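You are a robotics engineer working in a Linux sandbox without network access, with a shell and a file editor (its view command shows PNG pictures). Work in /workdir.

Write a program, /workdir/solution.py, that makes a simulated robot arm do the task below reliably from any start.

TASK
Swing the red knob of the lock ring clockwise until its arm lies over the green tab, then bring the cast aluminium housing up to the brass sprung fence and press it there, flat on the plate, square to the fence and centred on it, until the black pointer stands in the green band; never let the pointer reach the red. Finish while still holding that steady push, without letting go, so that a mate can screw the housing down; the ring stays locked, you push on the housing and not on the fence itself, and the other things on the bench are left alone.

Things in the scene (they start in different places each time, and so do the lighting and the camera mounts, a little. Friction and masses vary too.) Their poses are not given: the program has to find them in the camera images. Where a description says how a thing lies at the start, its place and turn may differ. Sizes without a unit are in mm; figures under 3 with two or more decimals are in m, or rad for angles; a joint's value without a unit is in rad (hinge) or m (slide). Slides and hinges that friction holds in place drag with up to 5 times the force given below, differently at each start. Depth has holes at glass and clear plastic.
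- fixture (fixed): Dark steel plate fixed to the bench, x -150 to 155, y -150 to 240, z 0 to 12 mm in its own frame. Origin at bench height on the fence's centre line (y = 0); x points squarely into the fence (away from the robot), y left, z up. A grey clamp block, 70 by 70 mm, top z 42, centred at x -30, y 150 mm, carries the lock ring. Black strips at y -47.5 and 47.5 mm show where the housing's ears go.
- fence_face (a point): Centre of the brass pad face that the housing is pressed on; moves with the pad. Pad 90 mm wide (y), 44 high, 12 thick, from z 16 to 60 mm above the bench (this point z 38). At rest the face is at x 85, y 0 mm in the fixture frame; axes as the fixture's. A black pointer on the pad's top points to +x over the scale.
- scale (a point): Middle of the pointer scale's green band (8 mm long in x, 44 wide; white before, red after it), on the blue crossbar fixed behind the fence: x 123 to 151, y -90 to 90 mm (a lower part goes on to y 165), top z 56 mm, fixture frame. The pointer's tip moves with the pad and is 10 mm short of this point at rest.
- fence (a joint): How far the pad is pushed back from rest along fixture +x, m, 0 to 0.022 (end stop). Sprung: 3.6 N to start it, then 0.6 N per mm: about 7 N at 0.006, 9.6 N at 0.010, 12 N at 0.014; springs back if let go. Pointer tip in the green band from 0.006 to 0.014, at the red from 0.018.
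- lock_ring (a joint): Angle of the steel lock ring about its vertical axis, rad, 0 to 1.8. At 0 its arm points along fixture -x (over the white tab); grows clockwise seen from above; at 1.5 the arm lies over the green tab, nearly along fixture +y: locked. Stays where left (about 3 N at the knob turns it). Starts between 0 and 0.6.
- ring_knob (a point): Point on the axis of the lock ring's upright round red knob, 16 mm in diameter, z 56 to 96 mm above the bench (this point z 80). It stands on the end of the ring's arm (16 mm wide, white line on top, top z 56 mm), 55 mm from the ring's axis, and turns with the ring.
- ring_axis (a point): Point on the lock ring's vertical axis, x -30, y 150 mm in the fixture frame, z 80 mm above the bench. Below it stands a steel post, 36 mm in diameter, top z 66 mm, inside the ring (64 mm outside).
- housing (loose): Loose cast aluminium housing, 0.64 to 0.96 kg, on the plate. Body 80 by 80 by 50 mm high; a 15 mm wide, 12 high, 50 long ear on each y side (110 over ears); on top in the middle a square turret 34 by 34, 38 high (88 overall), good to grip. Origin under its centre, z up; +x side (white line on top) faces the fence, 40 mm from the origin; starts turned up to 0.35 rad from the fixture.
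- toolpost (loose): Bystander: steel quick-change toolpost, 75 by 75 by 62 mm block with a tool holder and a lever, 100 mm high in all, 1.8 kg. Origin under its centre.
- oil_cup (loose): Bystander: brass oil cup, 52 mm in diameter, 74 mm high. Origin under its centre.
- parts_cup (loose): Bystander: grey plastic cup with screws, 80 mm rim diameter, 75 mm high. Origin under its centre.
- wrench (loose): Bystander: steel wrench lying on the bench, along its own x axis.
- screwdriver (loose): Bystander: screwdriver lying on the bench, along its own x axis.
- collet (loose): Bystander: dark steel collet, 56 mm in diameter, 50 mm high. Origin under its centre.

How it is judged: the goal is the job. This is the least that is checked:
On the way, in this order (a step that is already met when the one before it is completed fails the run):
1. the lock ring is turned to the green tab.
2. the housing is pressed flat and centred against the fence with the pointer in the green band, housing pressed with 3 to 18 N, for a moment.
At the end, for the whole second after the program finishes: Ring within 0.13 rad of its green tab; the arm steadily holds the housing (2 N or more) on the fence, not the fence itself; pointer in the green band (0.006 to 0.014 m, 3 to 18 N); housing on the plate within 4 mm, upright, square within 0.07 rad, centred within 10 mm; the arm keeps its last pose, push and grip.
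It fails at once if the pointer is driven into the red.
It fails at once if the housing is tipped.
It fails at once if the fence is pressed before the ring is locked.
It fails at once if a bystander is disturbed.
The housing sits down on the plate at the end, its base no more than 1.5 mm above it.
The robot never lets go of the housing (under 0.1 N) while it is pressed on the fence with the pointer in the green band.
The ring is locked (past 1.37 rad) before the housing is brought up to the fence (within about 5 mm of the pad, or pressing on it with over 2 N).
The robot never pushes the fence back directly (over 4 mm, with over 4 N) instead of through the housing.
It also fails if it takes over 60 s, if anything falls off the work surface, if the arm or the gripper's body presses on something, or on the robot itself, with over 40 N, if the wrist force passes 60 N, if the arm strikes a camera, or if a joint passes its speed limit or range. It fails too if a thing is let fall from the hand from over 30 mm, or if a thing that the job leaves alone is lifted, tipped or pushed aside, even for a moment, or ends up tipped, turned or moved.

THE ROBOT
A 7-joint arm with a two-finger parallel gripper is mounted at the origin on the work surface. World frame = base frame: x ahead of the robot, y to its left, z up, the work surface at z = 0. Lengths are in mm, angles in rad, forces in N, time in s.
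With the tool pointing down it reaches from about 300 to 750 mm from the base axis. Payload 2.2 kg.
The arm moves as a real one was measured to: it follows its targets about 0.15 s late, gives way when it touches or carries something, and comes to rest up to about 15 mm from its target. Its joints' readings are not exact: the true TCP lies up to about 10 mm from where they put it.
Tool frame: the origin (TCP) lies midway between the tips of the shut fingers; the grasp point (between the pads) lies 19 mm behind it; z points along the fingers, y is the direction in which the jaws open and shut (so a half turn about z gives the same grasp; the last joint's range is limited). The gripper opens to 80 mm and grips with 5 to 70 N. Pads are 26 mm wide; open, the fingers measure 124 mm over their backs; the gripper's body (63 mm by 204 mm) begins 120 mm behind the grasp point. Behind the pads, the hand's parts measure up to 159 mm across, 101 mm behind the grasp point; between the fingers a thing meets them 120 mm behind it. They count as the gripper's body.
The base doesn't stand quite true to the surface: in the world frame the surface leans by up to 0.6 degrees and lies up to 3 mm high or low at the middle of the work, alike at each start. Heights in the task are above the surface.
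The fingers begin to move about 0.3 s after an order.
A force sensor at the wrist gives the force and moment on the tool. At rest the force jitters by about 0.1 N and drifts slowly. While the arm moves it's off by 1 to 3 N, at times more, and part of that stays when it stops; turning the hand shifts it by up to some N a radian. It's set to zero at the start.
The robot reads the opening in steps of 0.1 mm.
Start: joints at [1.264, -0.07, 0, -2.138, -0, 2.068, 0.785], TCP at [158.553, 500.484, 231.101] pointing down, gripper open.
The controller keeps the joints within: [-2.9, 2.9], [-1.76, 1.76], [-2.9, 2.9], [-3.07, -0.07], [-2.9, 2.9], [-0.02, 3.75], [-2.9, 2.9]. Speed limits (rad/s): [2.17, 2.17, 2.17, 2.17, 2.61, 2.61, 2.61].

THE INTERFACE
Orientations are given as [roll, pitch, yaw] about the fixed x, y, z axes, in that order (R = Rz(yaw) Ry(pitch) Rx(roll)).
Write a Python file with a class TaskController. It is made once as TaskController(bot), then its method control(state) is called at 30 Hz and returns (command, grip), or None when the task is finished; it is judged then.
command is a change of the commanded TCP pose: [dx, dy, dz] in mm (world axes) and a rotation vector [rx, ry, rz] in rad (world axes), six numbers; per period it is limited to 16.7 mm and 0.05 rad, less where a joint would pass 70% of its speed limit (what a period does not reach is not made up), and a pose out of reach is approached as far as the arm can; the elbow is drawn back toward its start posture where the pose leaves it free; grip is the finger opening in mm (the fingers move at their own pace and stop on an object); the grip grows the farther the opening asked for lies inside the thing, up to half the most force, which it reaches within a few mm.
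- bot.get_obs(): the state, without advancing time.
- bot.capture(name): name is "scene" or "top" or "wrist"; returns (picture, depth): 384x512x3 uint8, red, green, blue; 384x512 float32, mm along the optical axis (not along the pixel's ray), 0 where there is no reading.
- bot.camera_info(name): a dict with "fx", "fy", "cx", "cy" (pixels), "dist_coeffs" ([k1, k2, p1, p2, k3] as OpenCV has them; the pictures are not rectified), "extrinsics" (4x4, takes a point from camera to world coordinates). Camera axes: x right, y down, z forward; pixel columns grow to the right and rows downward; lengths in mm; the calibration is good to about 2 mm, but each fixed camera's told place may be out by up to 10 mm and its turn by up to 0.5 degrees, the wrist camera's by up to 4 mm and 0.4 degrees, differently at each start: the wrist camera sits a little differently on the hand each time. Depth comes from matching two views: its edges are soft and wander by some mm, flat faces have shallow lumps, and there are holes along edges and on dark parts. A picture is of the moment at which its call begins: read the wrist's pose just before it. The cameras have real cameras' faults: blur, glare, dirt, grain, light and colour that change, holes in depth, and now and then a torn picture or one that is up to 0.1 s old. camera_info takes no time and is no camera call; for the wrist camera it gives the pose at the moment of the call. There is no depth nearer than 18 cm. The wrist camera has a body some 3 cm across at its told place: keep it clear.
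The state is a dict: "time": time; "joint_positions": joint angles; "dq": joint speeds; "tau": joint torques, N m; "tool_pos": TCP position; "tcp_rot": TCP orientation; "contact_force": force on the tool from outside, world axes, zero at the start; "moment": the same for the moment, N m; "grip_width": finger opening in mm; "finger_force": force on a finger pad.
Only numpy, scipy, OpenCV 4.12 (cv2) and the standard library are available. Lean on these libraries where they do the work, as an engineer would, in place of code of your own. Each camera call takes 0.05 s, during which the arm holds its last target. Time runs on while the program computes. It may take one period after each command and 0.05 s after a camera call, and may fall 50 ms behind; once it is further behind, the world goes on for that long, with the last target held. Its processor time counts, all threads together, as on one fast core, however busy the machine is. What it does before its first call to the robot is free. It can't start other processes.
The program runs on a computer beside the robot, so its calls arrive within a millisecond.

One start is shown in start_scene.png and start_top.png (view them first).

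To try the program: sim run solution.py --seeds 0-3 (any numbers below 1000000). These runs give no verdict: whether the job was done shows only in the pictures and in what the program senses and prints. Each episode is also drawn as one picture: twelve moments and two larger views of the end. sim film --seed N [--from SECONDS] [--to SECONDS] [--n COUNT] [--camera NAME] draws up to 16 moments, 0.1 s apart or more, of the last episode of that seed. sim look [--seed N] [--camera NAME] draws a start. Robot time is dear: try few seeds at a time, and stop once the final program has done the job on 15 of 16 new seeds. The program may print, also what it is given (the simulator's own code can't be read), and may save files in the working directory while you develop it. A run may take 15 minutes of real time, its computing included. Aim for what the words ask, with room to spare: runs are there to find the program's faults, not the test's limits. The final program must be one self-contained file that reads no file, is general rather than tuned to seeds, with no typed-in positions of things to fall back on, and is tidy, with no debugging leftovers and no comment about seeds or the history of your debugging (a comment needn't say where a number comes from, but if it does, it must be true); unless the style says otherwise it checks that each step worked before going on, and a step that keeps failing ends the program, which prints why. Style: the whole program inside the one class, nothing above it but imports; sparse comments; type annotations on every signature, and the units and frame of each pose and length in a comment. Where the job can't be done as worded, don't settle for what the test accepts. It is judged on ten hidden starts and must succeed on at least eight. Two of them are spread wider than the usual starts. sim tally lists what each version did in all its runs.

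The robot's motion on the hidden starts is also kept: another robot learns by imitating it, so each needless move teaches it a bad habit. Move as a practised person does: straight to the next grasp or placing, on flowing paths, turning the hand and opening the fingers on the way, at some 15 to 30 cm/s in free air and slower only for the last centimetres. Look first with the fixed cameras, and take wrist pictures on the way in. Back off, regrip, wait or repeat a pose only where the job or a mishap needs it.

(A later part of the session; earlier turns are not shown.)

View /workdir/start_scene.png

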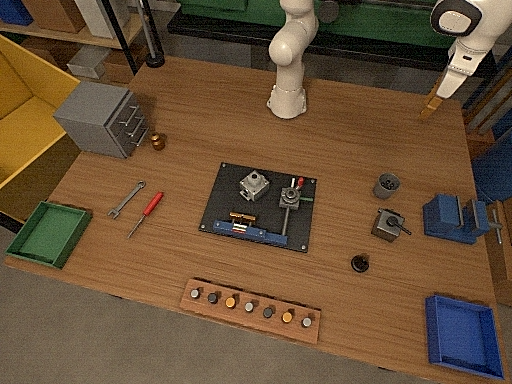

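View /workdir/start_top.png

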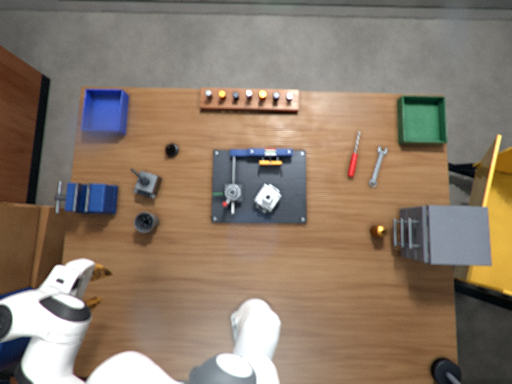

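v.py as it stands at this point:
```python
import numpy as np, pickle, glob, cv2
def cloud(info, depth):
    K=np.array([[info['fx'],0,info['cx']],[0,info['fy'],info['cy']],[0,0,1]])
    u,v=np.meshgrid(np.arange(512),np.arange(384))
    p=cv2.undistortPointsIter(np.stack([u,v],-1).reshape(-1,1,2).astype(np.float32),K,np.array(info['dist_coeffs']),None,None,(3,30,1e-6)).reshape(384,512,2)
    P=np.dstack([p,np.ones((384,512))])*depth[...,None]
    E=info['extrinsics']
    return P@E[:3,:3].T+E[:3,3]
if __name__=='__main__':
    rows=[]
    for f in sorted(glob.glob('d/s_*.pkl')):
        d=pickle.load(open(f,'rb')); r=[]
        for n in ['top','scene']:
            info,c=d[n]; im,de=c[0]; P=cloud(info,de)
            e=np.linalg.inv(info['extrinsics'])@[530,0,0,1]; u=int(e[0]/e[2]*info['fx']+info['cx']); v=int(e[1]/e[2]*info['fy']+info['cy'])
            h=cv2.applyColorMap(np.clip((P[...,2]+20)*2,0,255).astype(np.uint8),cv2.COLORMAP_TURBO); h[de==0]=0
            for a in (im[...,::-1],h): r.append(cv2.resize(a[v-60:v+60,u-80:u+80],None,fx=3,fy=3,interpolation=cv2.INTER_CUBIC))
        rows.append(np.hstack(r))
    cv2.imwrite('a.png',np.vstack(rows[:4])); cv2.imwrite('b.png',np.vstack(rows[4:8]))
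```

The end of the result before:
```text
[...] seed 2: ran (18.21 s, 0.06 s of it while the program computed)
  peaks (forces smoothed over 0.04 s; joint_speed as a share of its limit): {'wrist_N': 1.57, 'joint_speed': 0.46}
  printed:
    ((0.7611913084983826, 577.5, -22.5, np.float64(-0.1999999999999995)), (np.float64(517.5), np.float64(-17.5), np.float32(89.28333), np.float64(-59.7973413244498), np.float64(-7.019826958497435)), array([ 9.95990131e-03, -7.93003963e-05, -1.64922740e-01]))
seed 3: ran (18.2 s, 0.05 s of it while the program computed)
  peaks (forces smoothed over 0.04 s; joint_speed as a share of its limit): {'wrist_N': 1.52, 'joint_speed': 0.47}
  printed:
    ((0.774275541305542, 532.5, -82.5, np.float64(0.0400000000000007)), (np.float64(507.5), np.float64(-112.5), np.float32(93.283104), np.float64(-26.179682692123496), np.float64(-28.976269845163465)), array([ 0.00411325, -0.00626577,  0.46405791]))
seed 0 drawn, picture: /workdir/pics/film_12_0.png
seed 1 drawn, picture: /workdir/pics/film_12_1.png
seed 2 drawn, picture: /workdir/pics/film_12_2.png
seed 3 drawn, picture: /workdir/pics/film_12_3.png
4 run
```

```bash
cd /workdir; python3 - <<'E'
from v import *
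np.set_printoptions(precision=2,suppress=True,linewidth=200)
rows=[]
for f in sorted(glob.glob('d/p_*')):
    sh,log,c=pickle.load(open(f,'rb'))
    rows.append(np.hstack([sh[i][2][...,::-1] for i in (2,3,5,6)]))
    print(f)
    for st,p,y in log[::12] if len(rows)<3 else []:
        print('%.2f'%st['time'],p,st['tool_pos']-p,100*((st['tcp_rot']-[np.pi,0,y]+np.pi)%(2*np.pi)-np.pi),st['contact_force'])
cv2.imwrite('a.png',np.vstack(rows))
E
```

View /workdir/a.png

```text
d/p_532_-82.pkl
0.00 [158.73 500.   229.47] [-0.24  0.33  0.07] [ 0.    0.28 -0.  ] [0. 0. 0.]
0.55 [193.06 451.39 219.95] [-24.19  37.06   3.34] [ 0.14  1.72 -1.67] [-0.87  1.48  0.63]
0.95 [266.4  347.55 199.62] [-32.76  51.53   8.07] [ 0.83  4.52 -3.13] [-0.2   0.64 -0.25]
1.35 [351.22 227.45 176.1 ] [-35.31  49.27   9.14] [ 1.7   3.51 -3.62] [-0.41 -0.64  1.28]
1.75 [419.98 130.11 157.04] [-31.53  34.65  10.49] [ 1.81  0.53 -3.32] [ 0.9  -1.13  0.95]
2.15 [445.37  94.16 150.  ] [-11.63   2.32   3.01] [ 0.18  0.76 -1.62] [-0.12 -0.62  0.24]
2.55 [445.37  94.16 150.  ] [-5.63 -1.5   0.3 ] [ 0.35  1.44 -0.85] [-0.23  0.05 -0.08]
2.95 [445.37  94.16 150.  ] [-5.43 -2.3   0.98] [ 0.32  1.42 -0.88] [-0.18 -0.02 -0.35]
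3.40 [448.55  95.91 148.37] [-8.88 -4.08  2.4 ] [0.44 1.46 7.09] [-0.18 -0.2  -0.32]
3.80 [464.18 104.52 140.39] [-15.95  -7.01   6.5 ] [ 0.15  0.79 27.12] [ 0.23  0.68 -0.23]
4.20 [483.06 114.93 130.75] [-15.73  -7.63   5.99] [-0.7   1.02 29.3 ] [ 1.44 -0.02 -0.44]
4.60 [494.04 120.98 125.14] [-10.29  -5.52   2.63] [-1.35  0.98 15.36] [0.03 0.06 0.07]
5.00 [494.33 121.14 125.  ] [-5.7  -4.01  0.1 ] [-1.43  1.03  3.14] [-0.26 -0.34 -0.42]
5.40 [494.33 121.14 125.  ] [-5.67 -3.91  0.13] [-1.38  1.03  2.76] [-0.05 -0.26 -0.26]
5.85 [494.97 113.67 126.21] [-6.33  3.54 -1.12] [-1.36  1.03  2.73] [-0.02 -0.08 -0.38]
6.25 [501.57  36.65 138.75] [ -3.48  39.43 -11.55] [-1.24  0.66 -1.2 ] [-0.58  1.27 -0.14]
6.65 [507.33 -30.54 149.68] [ 2.85 17.74 -7.42] [-0.77 -1.85 -1.95] [ 0.23  0.04 -0.64]
7.05 [507.5 -32.5 150. ] [ 4.   -1.08 -3.4 ] [-0.84 -1.84 -1.26] [ 0.13 -0.21 -0.11]
7.45 [507.5 -32.5 150. ] [ 3.98 -0.65 -3.38] [-0.88 -1.83 -1.16] [-0.08 -0.37 -0.24]
7.90 [507.5  -36.39 149.03] [ 3.98  3.27 -2.37] [-0.92 -1.83 -1.13] [-0.21 -0.36 -0.18]
8.30 [507.5  -76.49 139.  ] [ 1.39 20.3   6.13] [-1.01 -1.48 -1.42] [-0.57  0.22  1.04]
8.70 [ 507.5  -111.48  130.25] [-6.94  9.83  3.4 ] [-1.15  0.77 -1.31] [-0.05 -0.49 -0.2 ]
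9.10 [ 507.5 -112.5  130. ] [-6.47 -1.25  0.16] [-1.29  1.32 -0.96] [ 0.35 -0.12 -0.36]
9.50 [ 507.5 -112.5  130. ] [-6.3  -0.86  0.19] [-1.24  1.3  -0.9 ] [-0.11 -0.4  -0.13]
9.95 [ 511.14 -110.95  129.76] [-9.89 -2.26  0.41] [-1.18  1.28 -0.9 ] [-0.12 -0.43 -0.15]
10.35 [548.72 -94.9  127.25] [-27.83  -8.98   4.73] [-1.33  0.04  1.14] [-0.79 -0.39 -0.29]
10.75 [581.5  -80.91 125.06] [-12.98  -7.     1.42] [-1.58 -1.89  2.72] [ 0.53  0.32 -0.9 ]
11.15 [582.46 -80.5  125.  ] [ 1.64 -3.66 -1.63] [-1.6  -1.97  2.61] [ 0.16 -0.55 -0.22]
11.55 [582.46 -80.5  125.  ] [ 1.56 -3.5  -1.53] [-1.58 -1.91  2.57] [-0.08 -0.42 -0.38]
12.00 [582.71 -80.49 125.  ] [ 1.4  -2.83 -1.52] [-1.55 -1.92  2.56] [ 0.07 -0.25 -0.26]
12.40 [585.97 -80.36 125.  ] [-0.96 -2.45 -0.65] [-1.52 -2.04  2.55] [-0.06 -0.38  0.  ]
12.80 [591.45 -80.14 125.  ] [-2.14 -2.26 -0.35] [-1.48 -2.15  2.53] [-0.16 -0.39 -0.2 ]
13.20 [597.26 -79.91 125.  ] [-1.97 -2.17 -0.37] [-1.44 -2.16  2.5 ] [-0.21 -0.23 -0.22]
13.60 [601.47 -79.74 125.  ] [-0.93 -2.09 -0.49] [-1.4  -2.14  2.48] [-0.03 -0.37 -0.73]
14.00 [602.44 -79.7  125.  ] [ 0.83 -1.99 -0.66] [-1.34 -2.08  2.45] [-0.25 -0.18 -0.  ]
14.40 [602.43 -79.7  125.  ] [ 0.95 -1.91 -0.71] [-1.29 -2.05  2.43] [-0.06 -0.32 -0.3 ]
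14.80 [600.04 -79.8  125.  ] [ 3.09 -1.85 -0.8 ] [-1.23 -1.98  2.4 ] [-0.07 -0.28 -0.21]
15.20 [594.93 -80.   125.  ] [ 7.03 -2.2  -1.11] [-1.14 -1.64  2.27] [ 0.01 -0.36 -0.11]
15.60 [589.02 -80.24 125.  ] [10.12 -2.57 -3.21] [-1.01 -1.04  2.1 ] [ 0.12 -0.05 -0.49]
16.00 [584.23 -80.43 125.  ] [ 9.63 -2.57 -4.04] [-0.87 -0.53  1.93] [ 0.39 -0.49 -0.19]
16.40 [582.46 -80.5  125.  ] [ 6.78 -2.32 -3.64] [-0.76 -0.24  1.84] [-0.18 -0.51 -0.18]
16.80 [582.46 -80.5  125.  ] [ 6.19 -2.2  -3.56] [-0.73 -0.2   1.84] [ 0.18 -0.28 -0.42]
d/p_567_-52.pkl
0.00 [158.8  500.03 229.48] [-0.31  0.3   0.07] [-0.    0.29  0.02] [0. 0. 0.]
0.56 [203.57 457.07 219.96] [-31.17  32.45   4.09] [0.12 1.5  0.7 ] [-1.72  1.91 -0.59]
0.96 [299.21 365.29 199.62] [-43.73  44.56   8.18] [0.54 3.81 0.99] [-1.43 -0.34 -0.14]
1.36 [409.81 259.16 176.1 ] [-48.63  42.06  10.96] [1.08 2.25 0.97] [ 0.05  2.05 -1.2 ]
1.76 [499.47 173.13 157.04] [-42.29  24.51  10.22] [-0.56  0.62  0.91] [ 0.06  0.16 -0.88]
2.16 [532.58 141.36 150.  ] [-11.86  -1.18   2.09] [-0.79  1.3  -0.68] [ 0.36 -0.43 -0.5 ]
2.56 [532.58 141.36 150.  ] [-3.41 -1.96 -1.1 ] [-0.74  1.36 -0.43] [0.19 0.13 0.04]
2.96 [532.58 141.36 150.  ] [-3.16 -1.83 -1.45] [-0.4   1.08 -0.56] [ 0.3   0.06 -0.02]
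3.41 [536.13 142.16 148.37] [-6.55 -2.02 -0.03] [-0.1   0.82  7.67] [ 0.05 -0.08 -0.1 ]
3.81 [553.53 146.12 140.39] [-16.07  -5.7    6.26] [-0.64  0.78 27.  ] [ 0.53 -0.33 -0.25]
4.21 [574.54 150.9  130.75] [-16.17  -6.41   5.41] [-1.44  0.63 29.2 ] [ 1.48 -0.8   0.38]
4.61 [586.78 153.68 125.14] [-9.11 -5.05  1.97] [-1.71 -0.28 15.29] [ 1.14 -0.67  0.01]
5.01 [587.09 153.76 125.  ] [-3.33 -3.66 -0.62] [-1.39 -0.51  3.02] [ 0.88 -1.23 -0.05]
5.41 [587.09 153.76 125.  ] [-3.37 -1.97 -1.03] [-0.66 -0.12  2.35] [ 0.72 -0.92 -0.12]
5.86 [584.44 148.84 126.21] [-0.8   4.58 -2.54] [0.04 0.25 2.06] [ 0.94 -1.03  0.04]
6.26 [557.07  98.07 138.75] [ 23.96  28.27 -13.17] [-0.59  0.47 -1.11] [ 0.49 -1.35 -0.05]
6.66 [533.2   53.79 149.68] [14.41 14.45 -6.28] [-0.34  1.02 -2.17] [ 1.77 -1.53  0.13]
7.06 [532.5  52.5 150. ] [ 1.06  1.81 -1.45] [-0.05  1.22 -1.81] [ 0.84 -1.13  0.08]
7.46 [532.5  52.5 150. ] [ 0.89  2.13 -1.64] [-0.06  1.26 -1.64] [ 0.85 -1.11  0.1 ]
7.91 [532.5   48.61 149.03] [ 0.81  6.12 -0.8 ] [-0.03  1.3  -1.55] [ 0.97 -1.01 -0.01]
8.31 [532.5    8.51 139.  ] [-2.16 22.62  4.92] [-0.43  2.16 -1.97] [ 0.77 -1.23 -0.02]
8.71 [532.5  -26.48 130.25] [-4.54 11.53  4.53] [-0.38  2.04 -1.95] [ 0.86 -2.13  0.63]
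9.11 [532.5 -27.5 130. ] [-4.08  0.86  1.  ] [-0.44  1.95 -1.67] [ 0.58 -1.3   0.09]
9.51 [532.5 -27.5 130. ] [-4.    1.55  0.94] [-0.34  1.96 -1.58] [ 0.84 -1.14 -0.  ]
9.96 [536.56 -29.29 129.76] [-8.05  3.61  1.09] [-0.21  1.99 -1.58] [ 0.84 -1.32  0.16]
10.36 [578.46 -47.78 127.25] [-31.9   10.94   5.3 ] [-0.15  0.07 -1.69] [ 0.38 -1.66 -0.  ]
10.76 [615.   -63.92 125.06] [-13.57   2.47   1.22] [-1.06 -3.02 -1.34] [ 0.63 -1.94  0.8 ]
11.16 [616.07 -64.39 125.  ] [ 1.71 -2.58 -1.75] [-1.32 -2.39 -1.15] [ 0.58 -1.02 -0.11]
11.56 [616.07 -64.39 125.  ] [ 1.67 -1.87 -1.74] [-1.01 -2.26 -1.15] [ 0.66 -1.28  0.05]
12.01 [616.31 -64.45 125.  ] [ 1.53 -1.15 -1.83] [-0.71 -2.21 -1.15] [ 0.93 -1.34 -0.2 ]
12.41 [619.47 -65.22 125.  ] [-0.78 -0.18 -0.87] [-0.48 -2.29 -1.19] [ 0.51 -0.93 -0.1 ]
12.81 [624.81 -66.52 125.  ] [-2.09  0.39 -0.41] [-0.31 -2.37 -1.29] [ 0.95 -0.73  0.08]
13.21 [630.46 -67.91 125.  ] [-1.92  0.61 -0.46] [-0.21 -2.36 -1.4 ] [ 0.96 -1.24  0.22]
13.61 [634.55 -68.91 125.  ] [-0.86  0.6  -0.59] [-0.11 -2.31 -1.51] [ 0.78 -1.01  0.05]
14.01 [635.49 -69.14 125.  ] [ 0.9   0.46 -0.76] [-0.01 -2.22 -1.56] [ 0.69 -1.02  0.23]
14.41 [635.48 -69.14 125.  ] [ 1.08  0.72 -0.77] [ 0.11 -2.17 -1.56] [ 0.69 -1.02  0.15]
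14.81 [633.15 -68.57 125.  ] [ 3.21  0.5  -0.89] [ 0.21 -2.08 -1.54] [ 0.93 -1.    0.21]
15.21 [628.19 -67.35 125.  ] [ 7.28  0.06 -1.2 ] [ 0.26 -1.75 -1.47] [ 0.7  -1.25  0.11]
15.61 [622.44 -65.95 125.  ] [10.54 -0.2  -3.35] [ 0.25 -1.15 -1.36] [ 1.1  -1.34  0.06]
16.01 [617.79 -64.81 125.  ] [10.    0.05 -4.05] [ 0.26 -0.58 -1.27] [ 0.76 -0.98  0.41]
16.41 [616.07 -64.39 125.  ] [ 6.97  0.76 -3.7 ] [ 0.29 -0.18 -1.2 ] [ 0.64 -1.3   0.26]
16.81 [616.07 -64.39 125.  ] [ 6.32  0.85 -3.61] [ 0.3  -0.14 -1.18] [ 0.82 -0.95 -0.02]
d/p_572_12.pkl
d/p_577_-22.pkl
```

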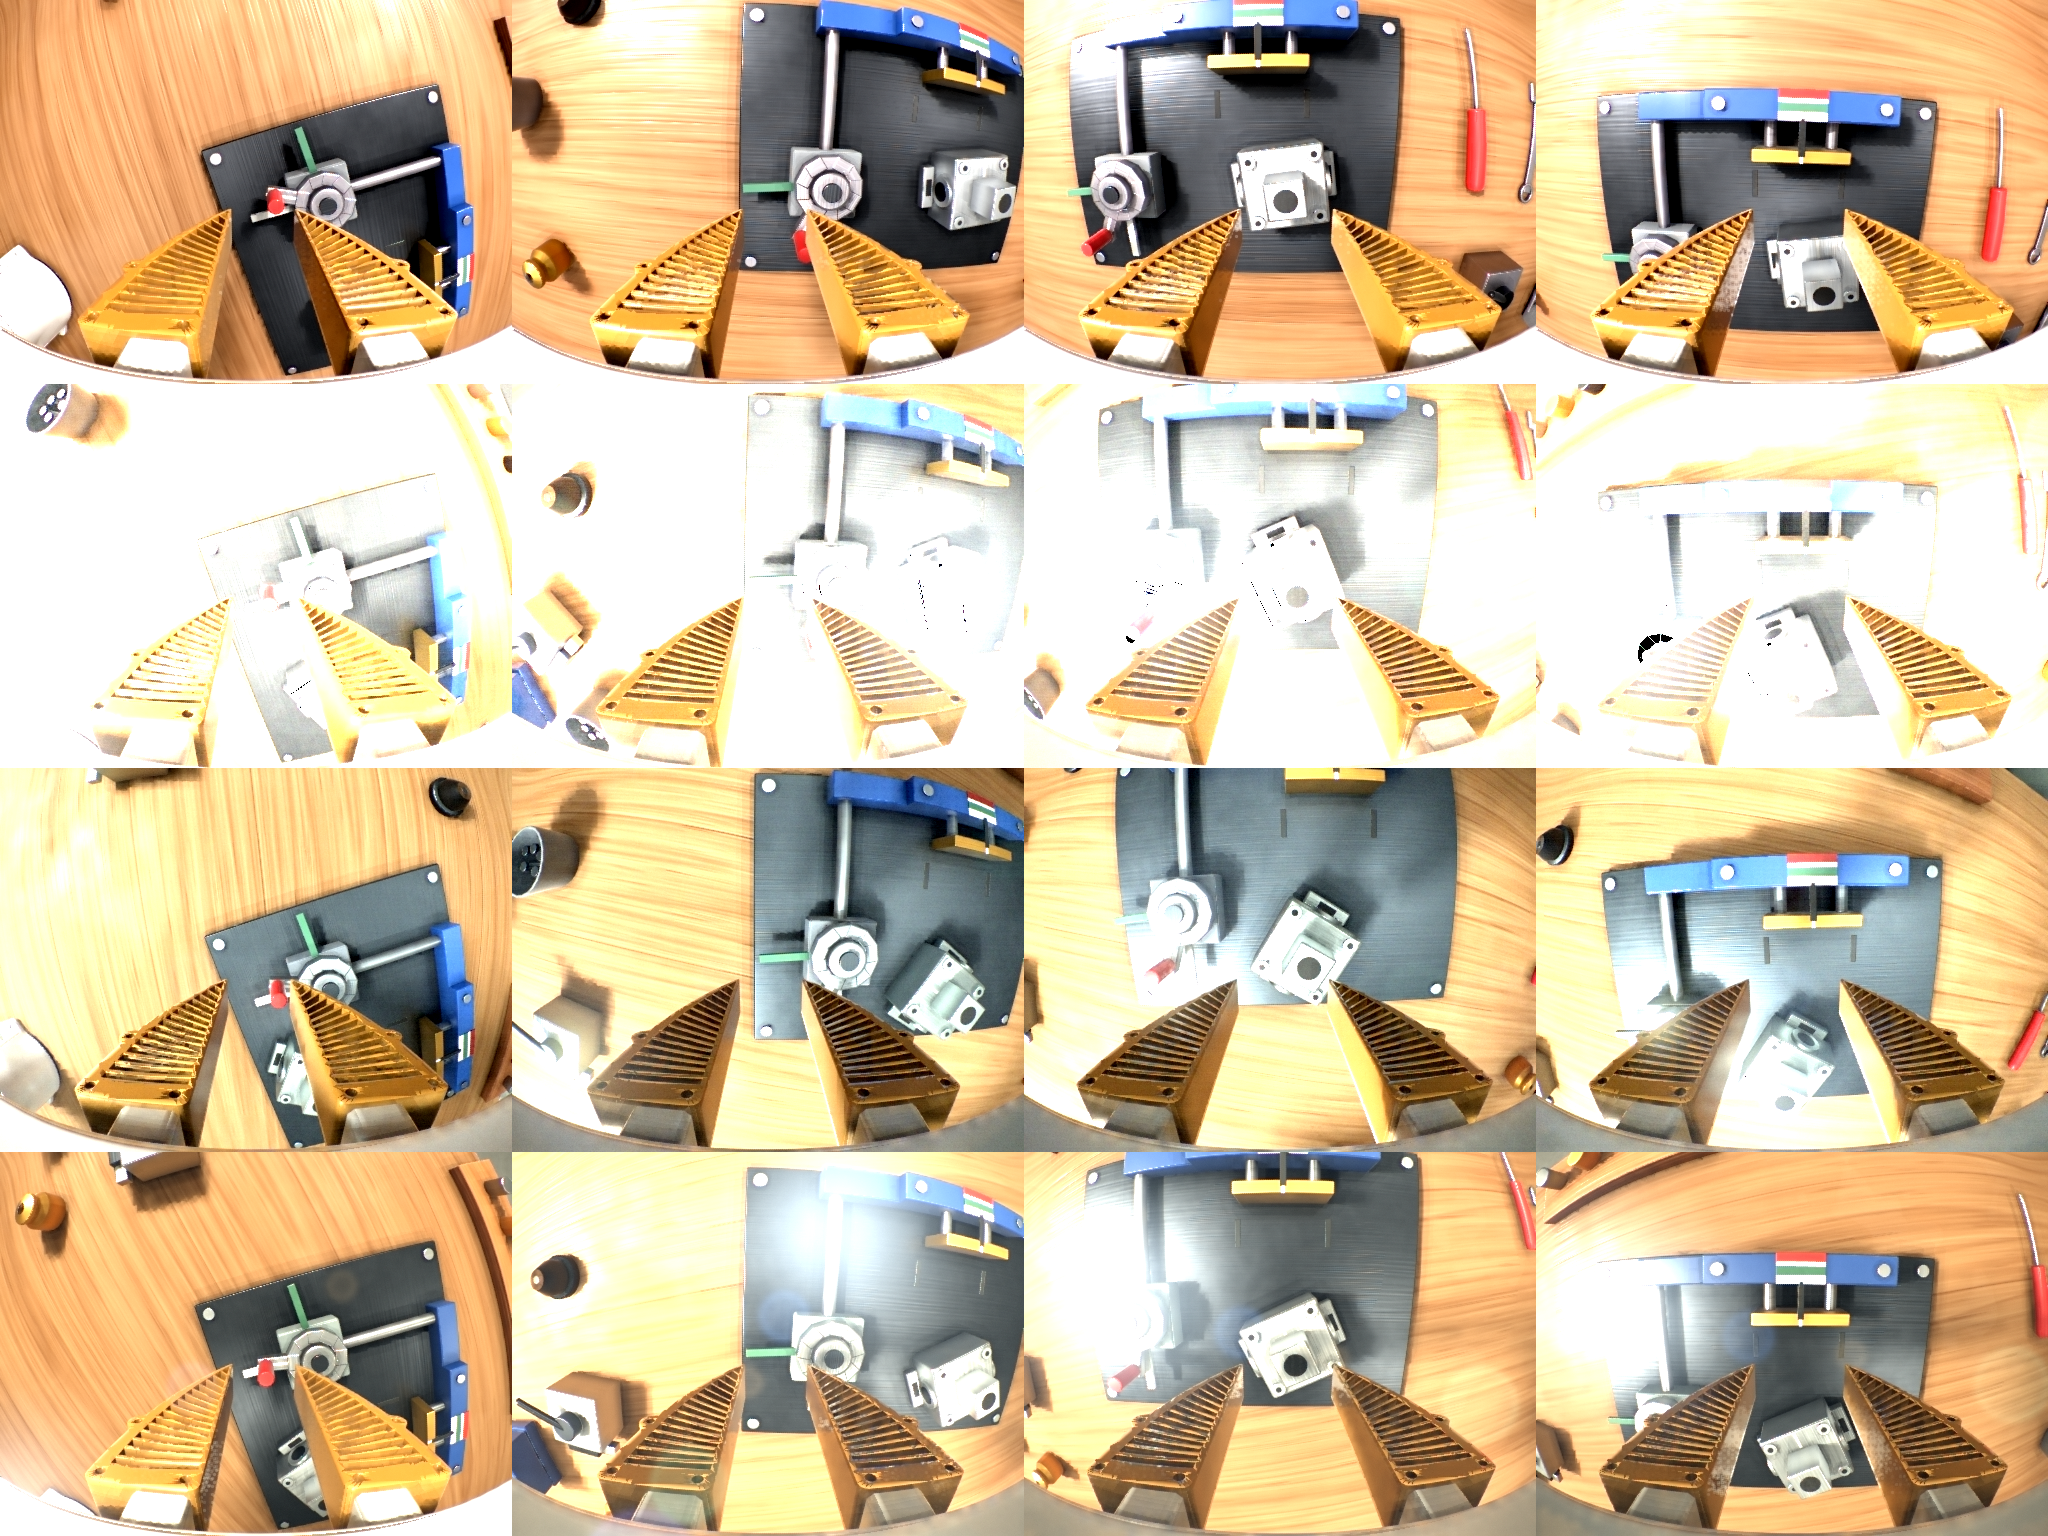

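```bash
cd /workdir; python3 - <<'E'
from v import *
rows=[];r2=[]
for f in sorted(glob.glob('d/p_*')):
    sh,log,c=pickle.load(open(f,'rb')); r=[];q=[]
    for k in (1,3,4,5):
        n,info,im,de,o=sh[k]
        K=np.array([[info['fx'],0,info['cx']],[0,info['fy'],info['cy']],[0,0,1]])
        e=np.linalg.inv(info['extrinsics'])@[c[1][0],c[1][1],55,1]
        uv=cv2.projectPoints(e[None,:3],np.zeros(3),np.zeros(3),K,info['dist_coeffs'])[0].ravel()
        w=48 if k==1 else 130
        r.append(cv2.resize(cv2.getRectSubPix(im[...,::-1].copy(),(w,w),tuple(uv)),(480,480),interpolation=cv2.INTER_CUBIC))
    for k in (2,3,5,6):
        n,info,im,de,o=sh[k]
        P=cloud(info,de);h=cv2.applyColorMap(np.clip((P[...,2]+15)*2,0,255).astype(np.uint8),cv2.COLORMAP_TURBO); h[de==0]=0; q.append(h)
    rows.append(np.hstack(r)); r2.append(np.hstack(q))
cv2.imwrite('a.png',np.vstack(rows));cv2.imwrite('b.png',np.vstack(r2))
E
```

View /workdir/a.png

View /workdir/b.png

View /workdir/pics/film_12_0.png

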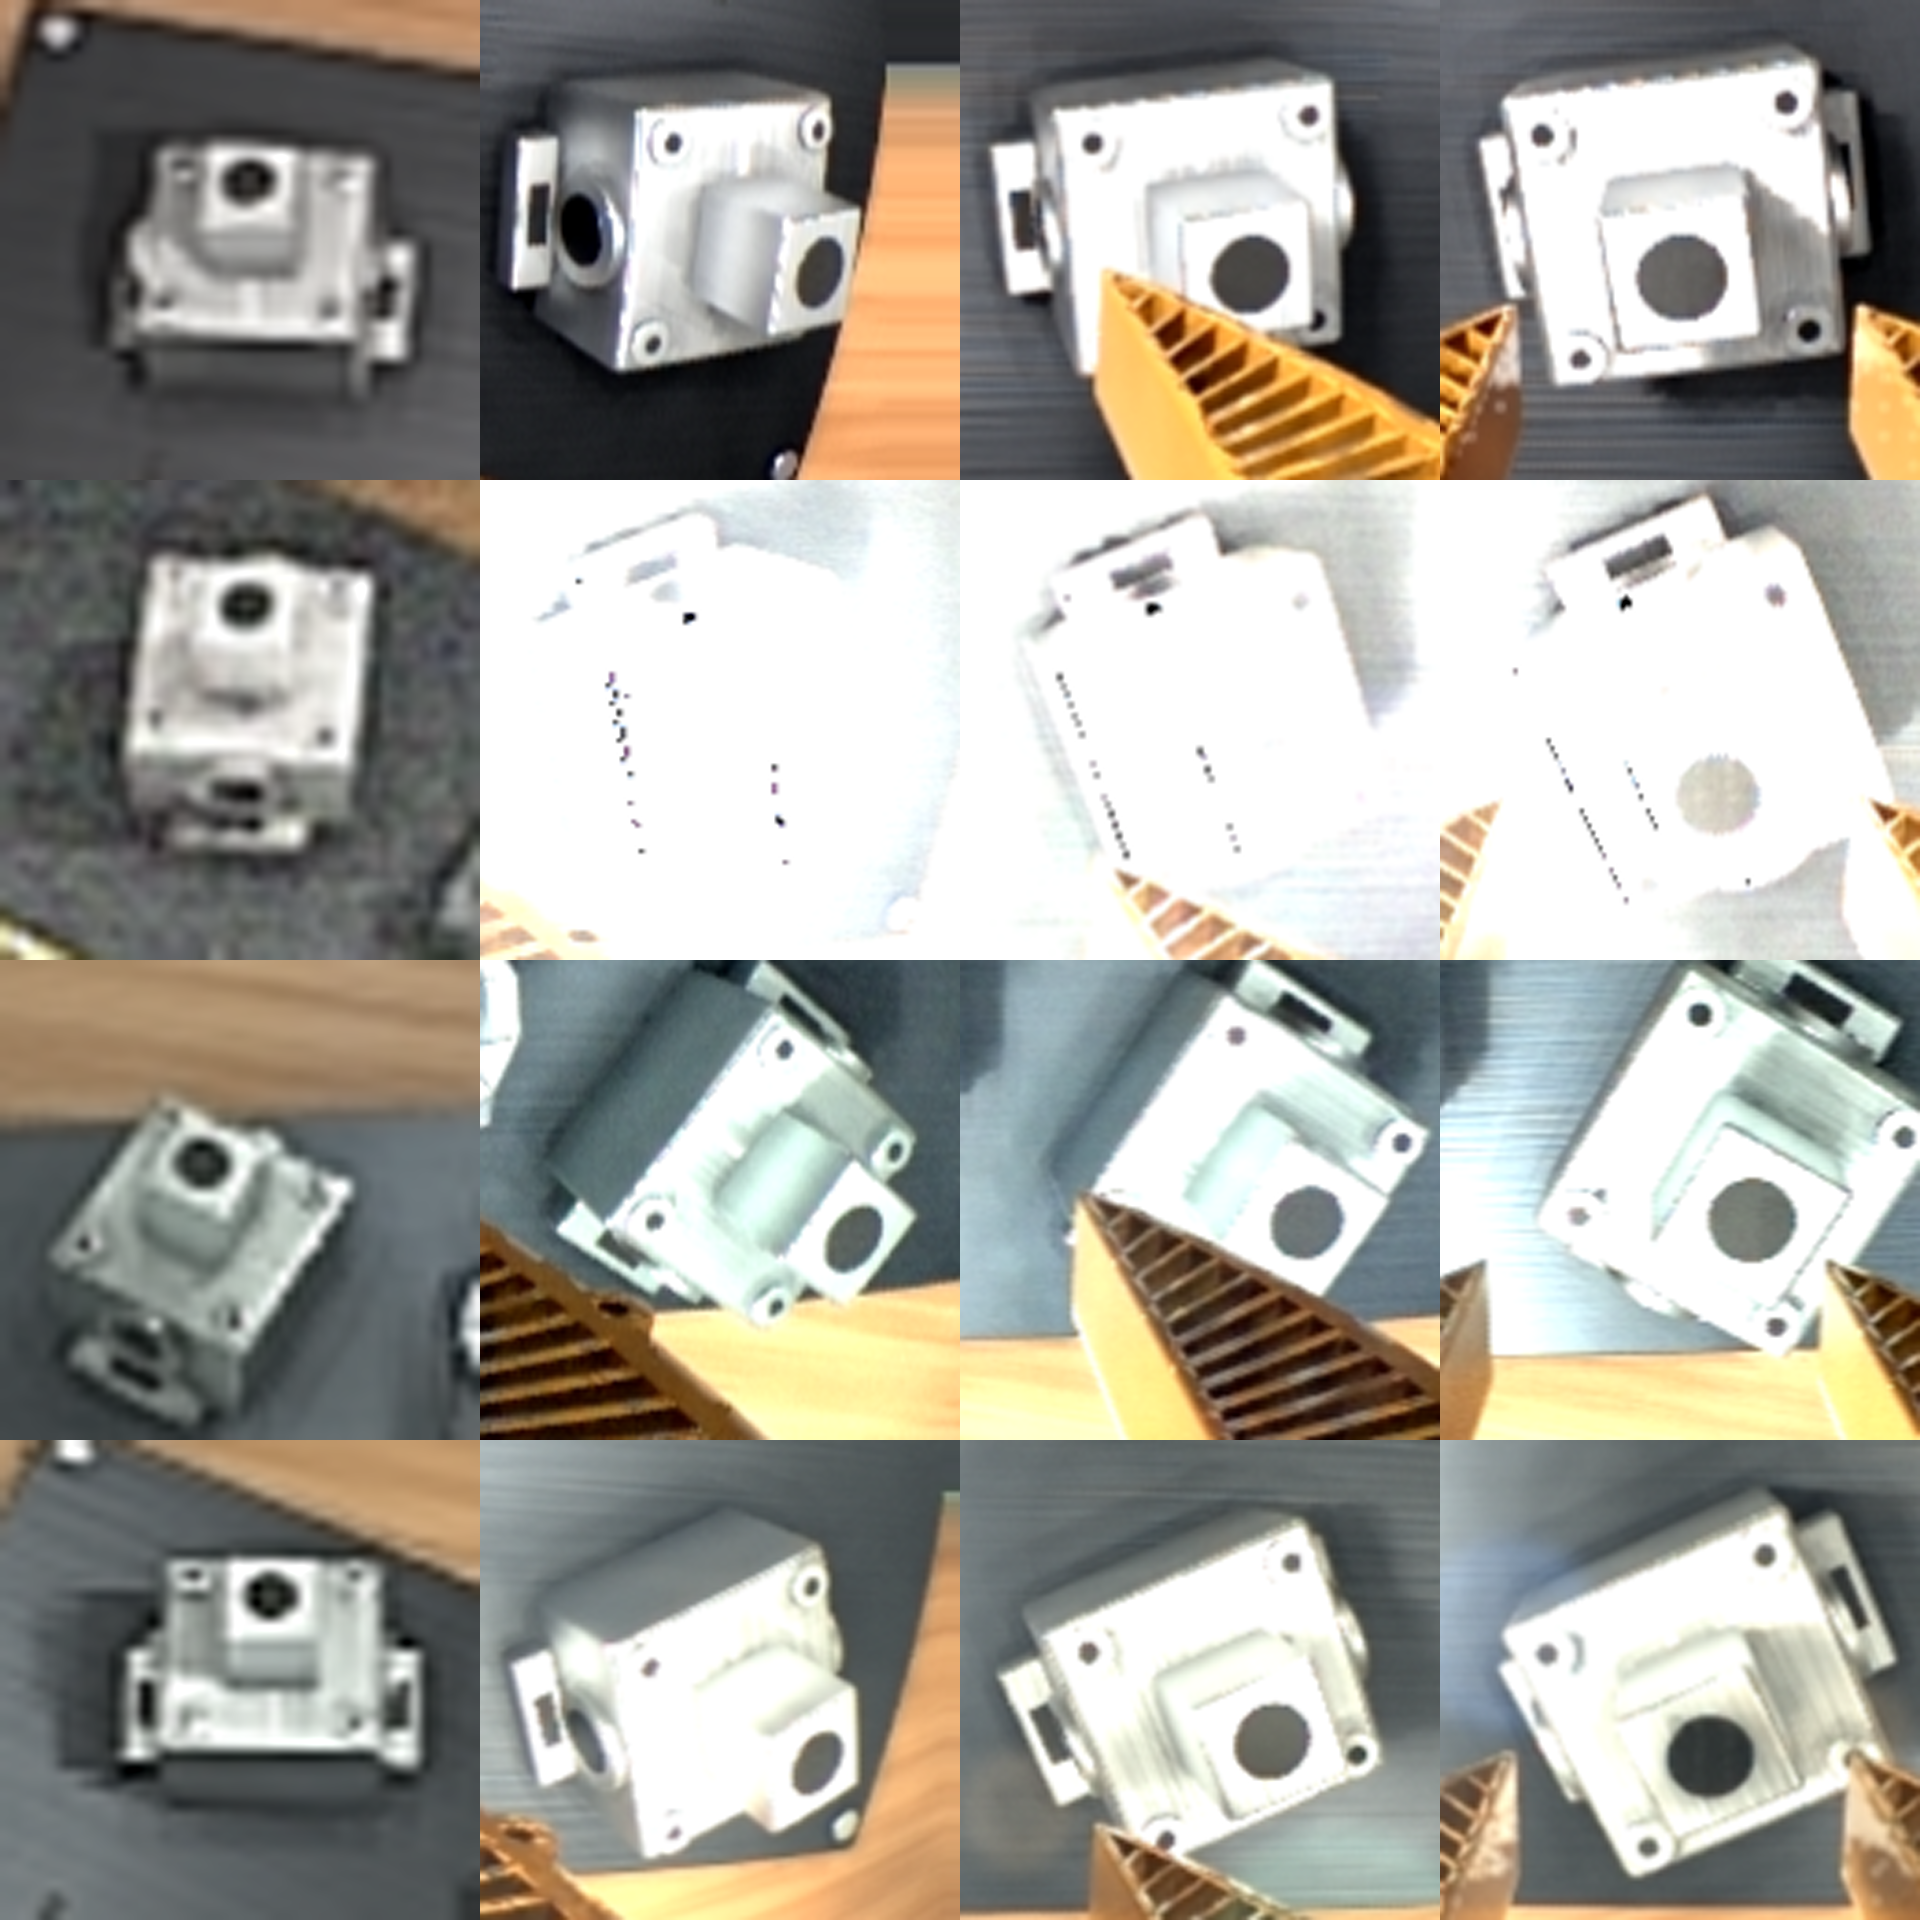

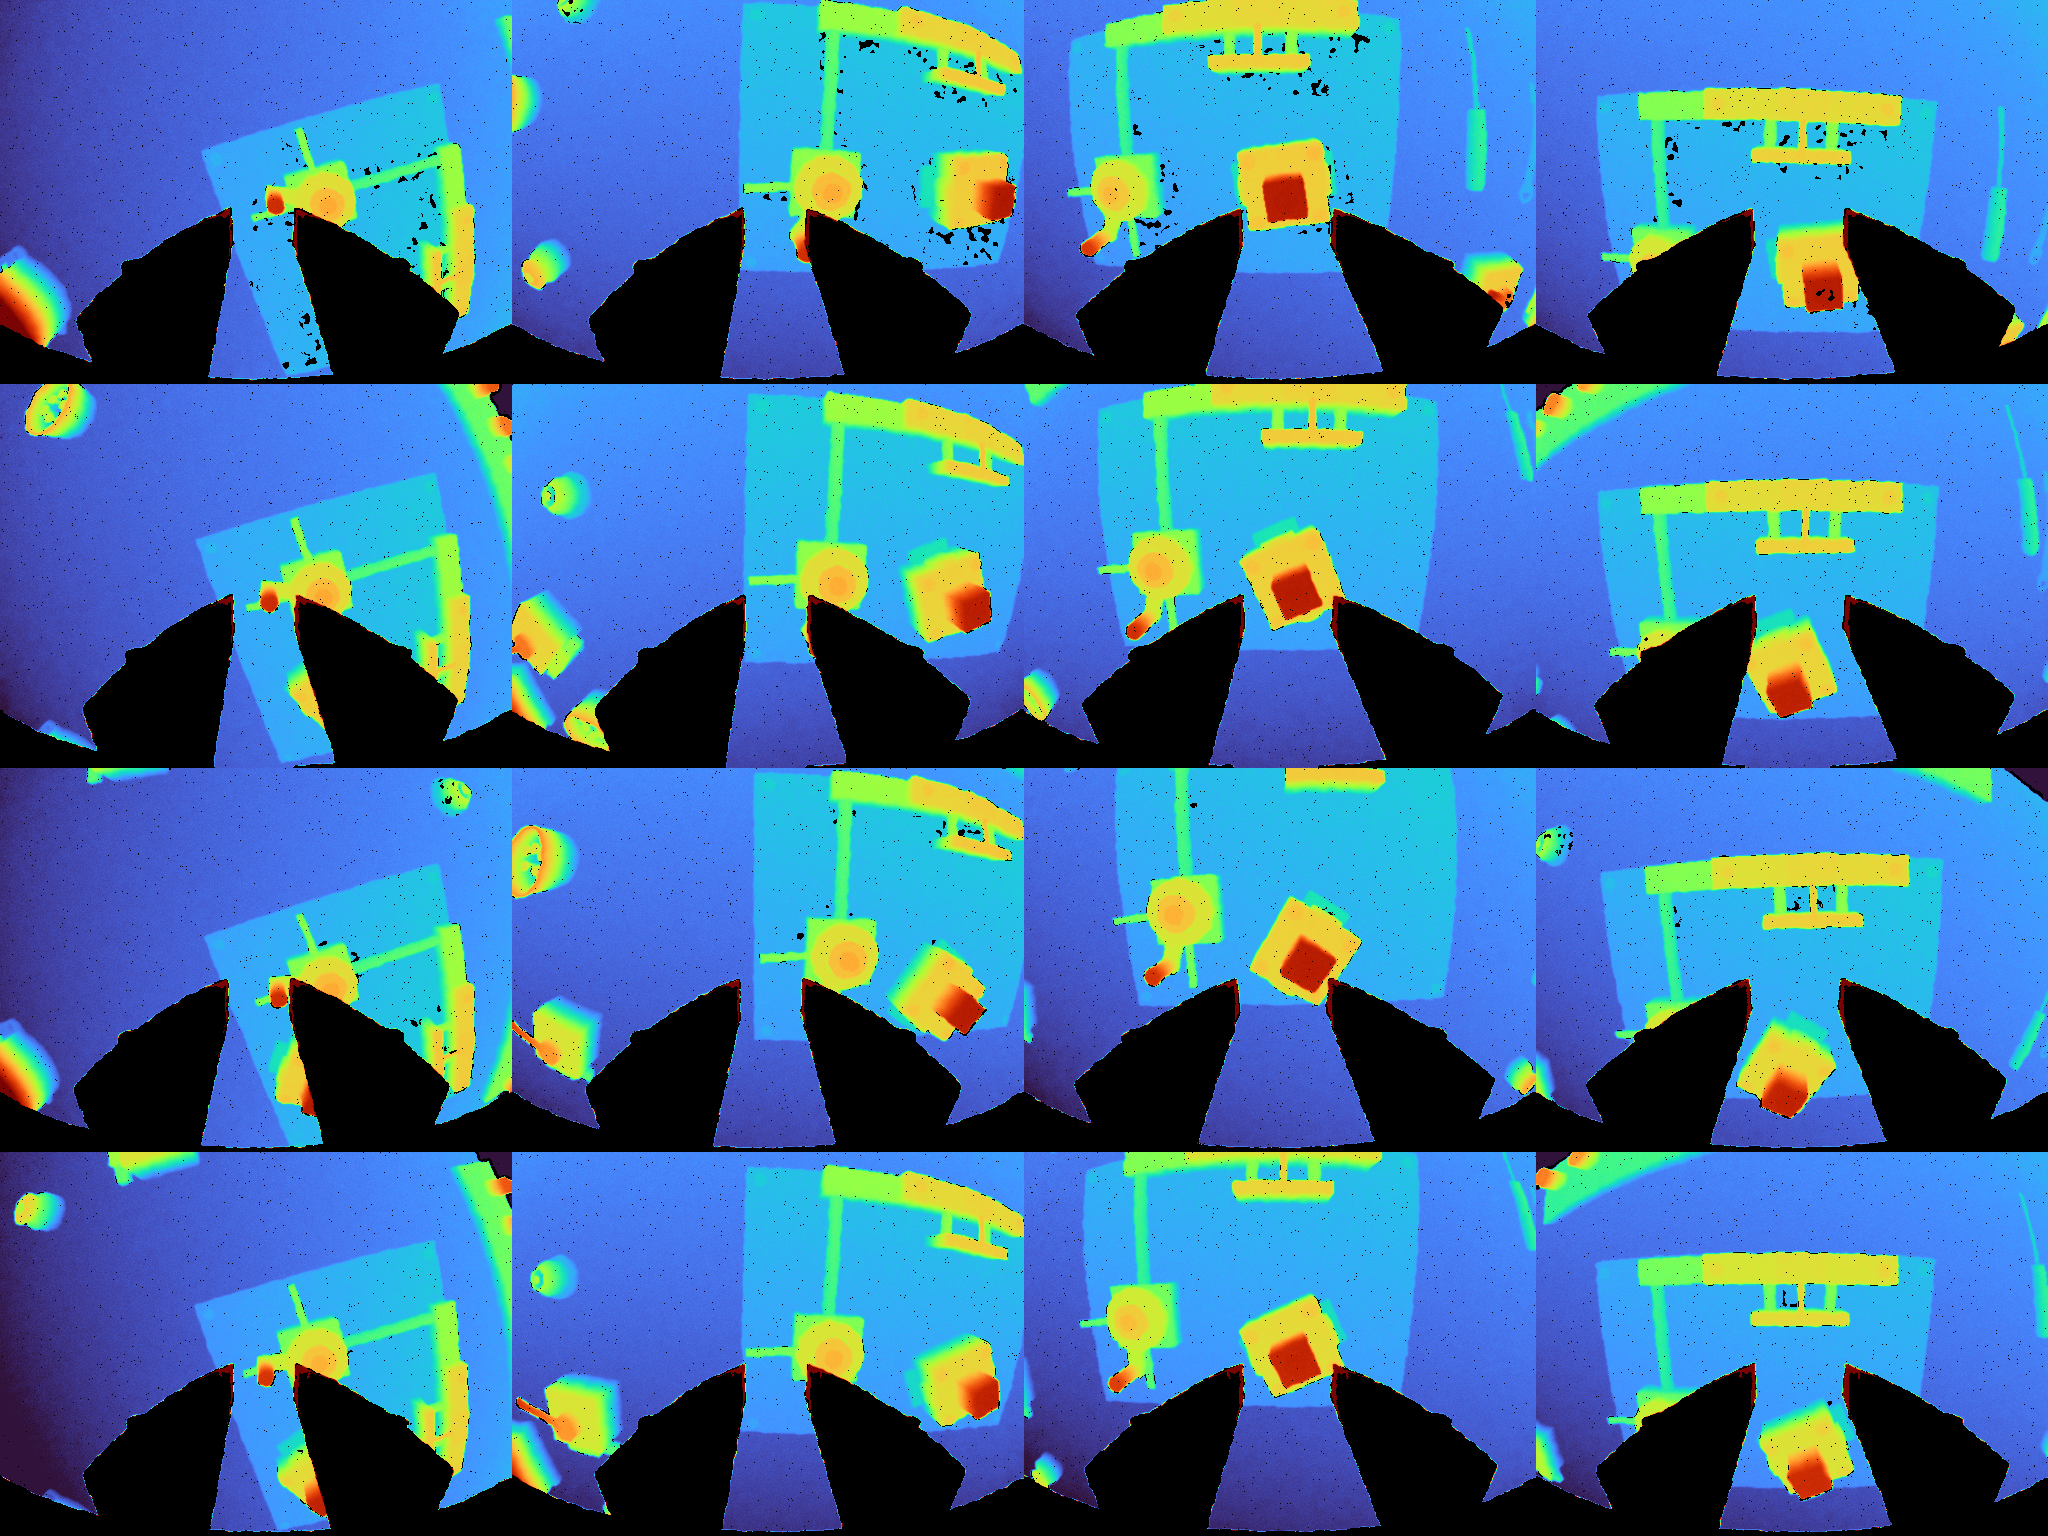

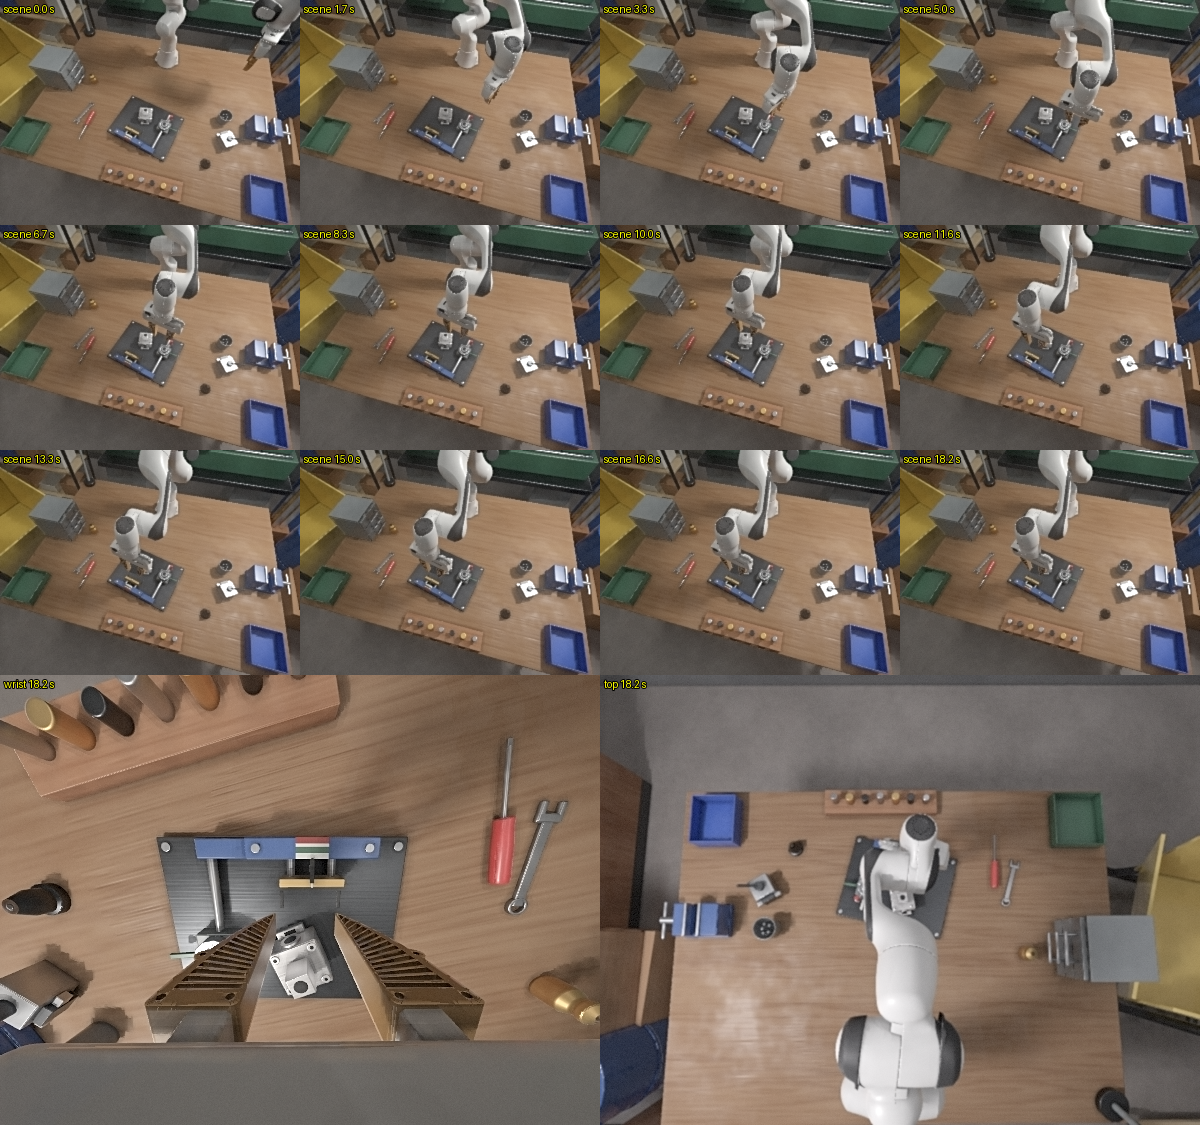

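```bash
cd /workdir; sim look --seed 0 --camera top; sim look --seed 0 --camera scene; sim film --seed 0 --from 9.5 --to 9.6 --n 1 --camera wrist;  sim film --seed 1 --from 9.5 --to 9.6 --n 1 --camera wrist; sim film --seed 2 --from 9.5 --to 9.6 --n 1 --camera wrist; sim film --seed 3 --from 9.5 --to 9.6 --n 1 --camera wrist; python3 -c "
import cv2,glob
for f in sorted(glob.glob('pics/*')): print(f,cv2.imread(f).shape)"; sim tally
```

```text
picture: /workdir/pics/look_1.png
picture: /workdir/pics/look_2.png
picture: /workdir/pics/part_0_0.png
picture: /workdir/pics/part_1_1.png
picture: /workdir/pics/part_2_2.png
picture: /workdir/pics/part_3_3.png
pics/film_12_0.png (1125, 1200, 3)
pics/film_12_1.png (1125, 1200, 3)
pics/film_12_2.png (1125, 1200, 3)
pics/film_12_3.png (1125, 1200, 3)
pics/look_1.png (384, 512, 3)
pics/look_2.png (384, 512, 3)
pics/part_0_0.png (450, 1200, 3)
pics/part_1_1.png (450, 1200, 3)
pics/part_2_2.png (450, 1200, 3)
pics/part_3_3.png (450, 1200, 3)
version 1, dump.py: 8 runs, on seeds 0-7; peak wrist force 0 N, highest fall 0 mm, largest shift of a thing to be left alone 0 mm
version 2, probe.py: 4 runs, on seeds 0-3; peak wrist force 2 N, highest fall 0 mm, largest shift of a thing to be left alone 0 mm
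The program as it stands hasn't run.
```

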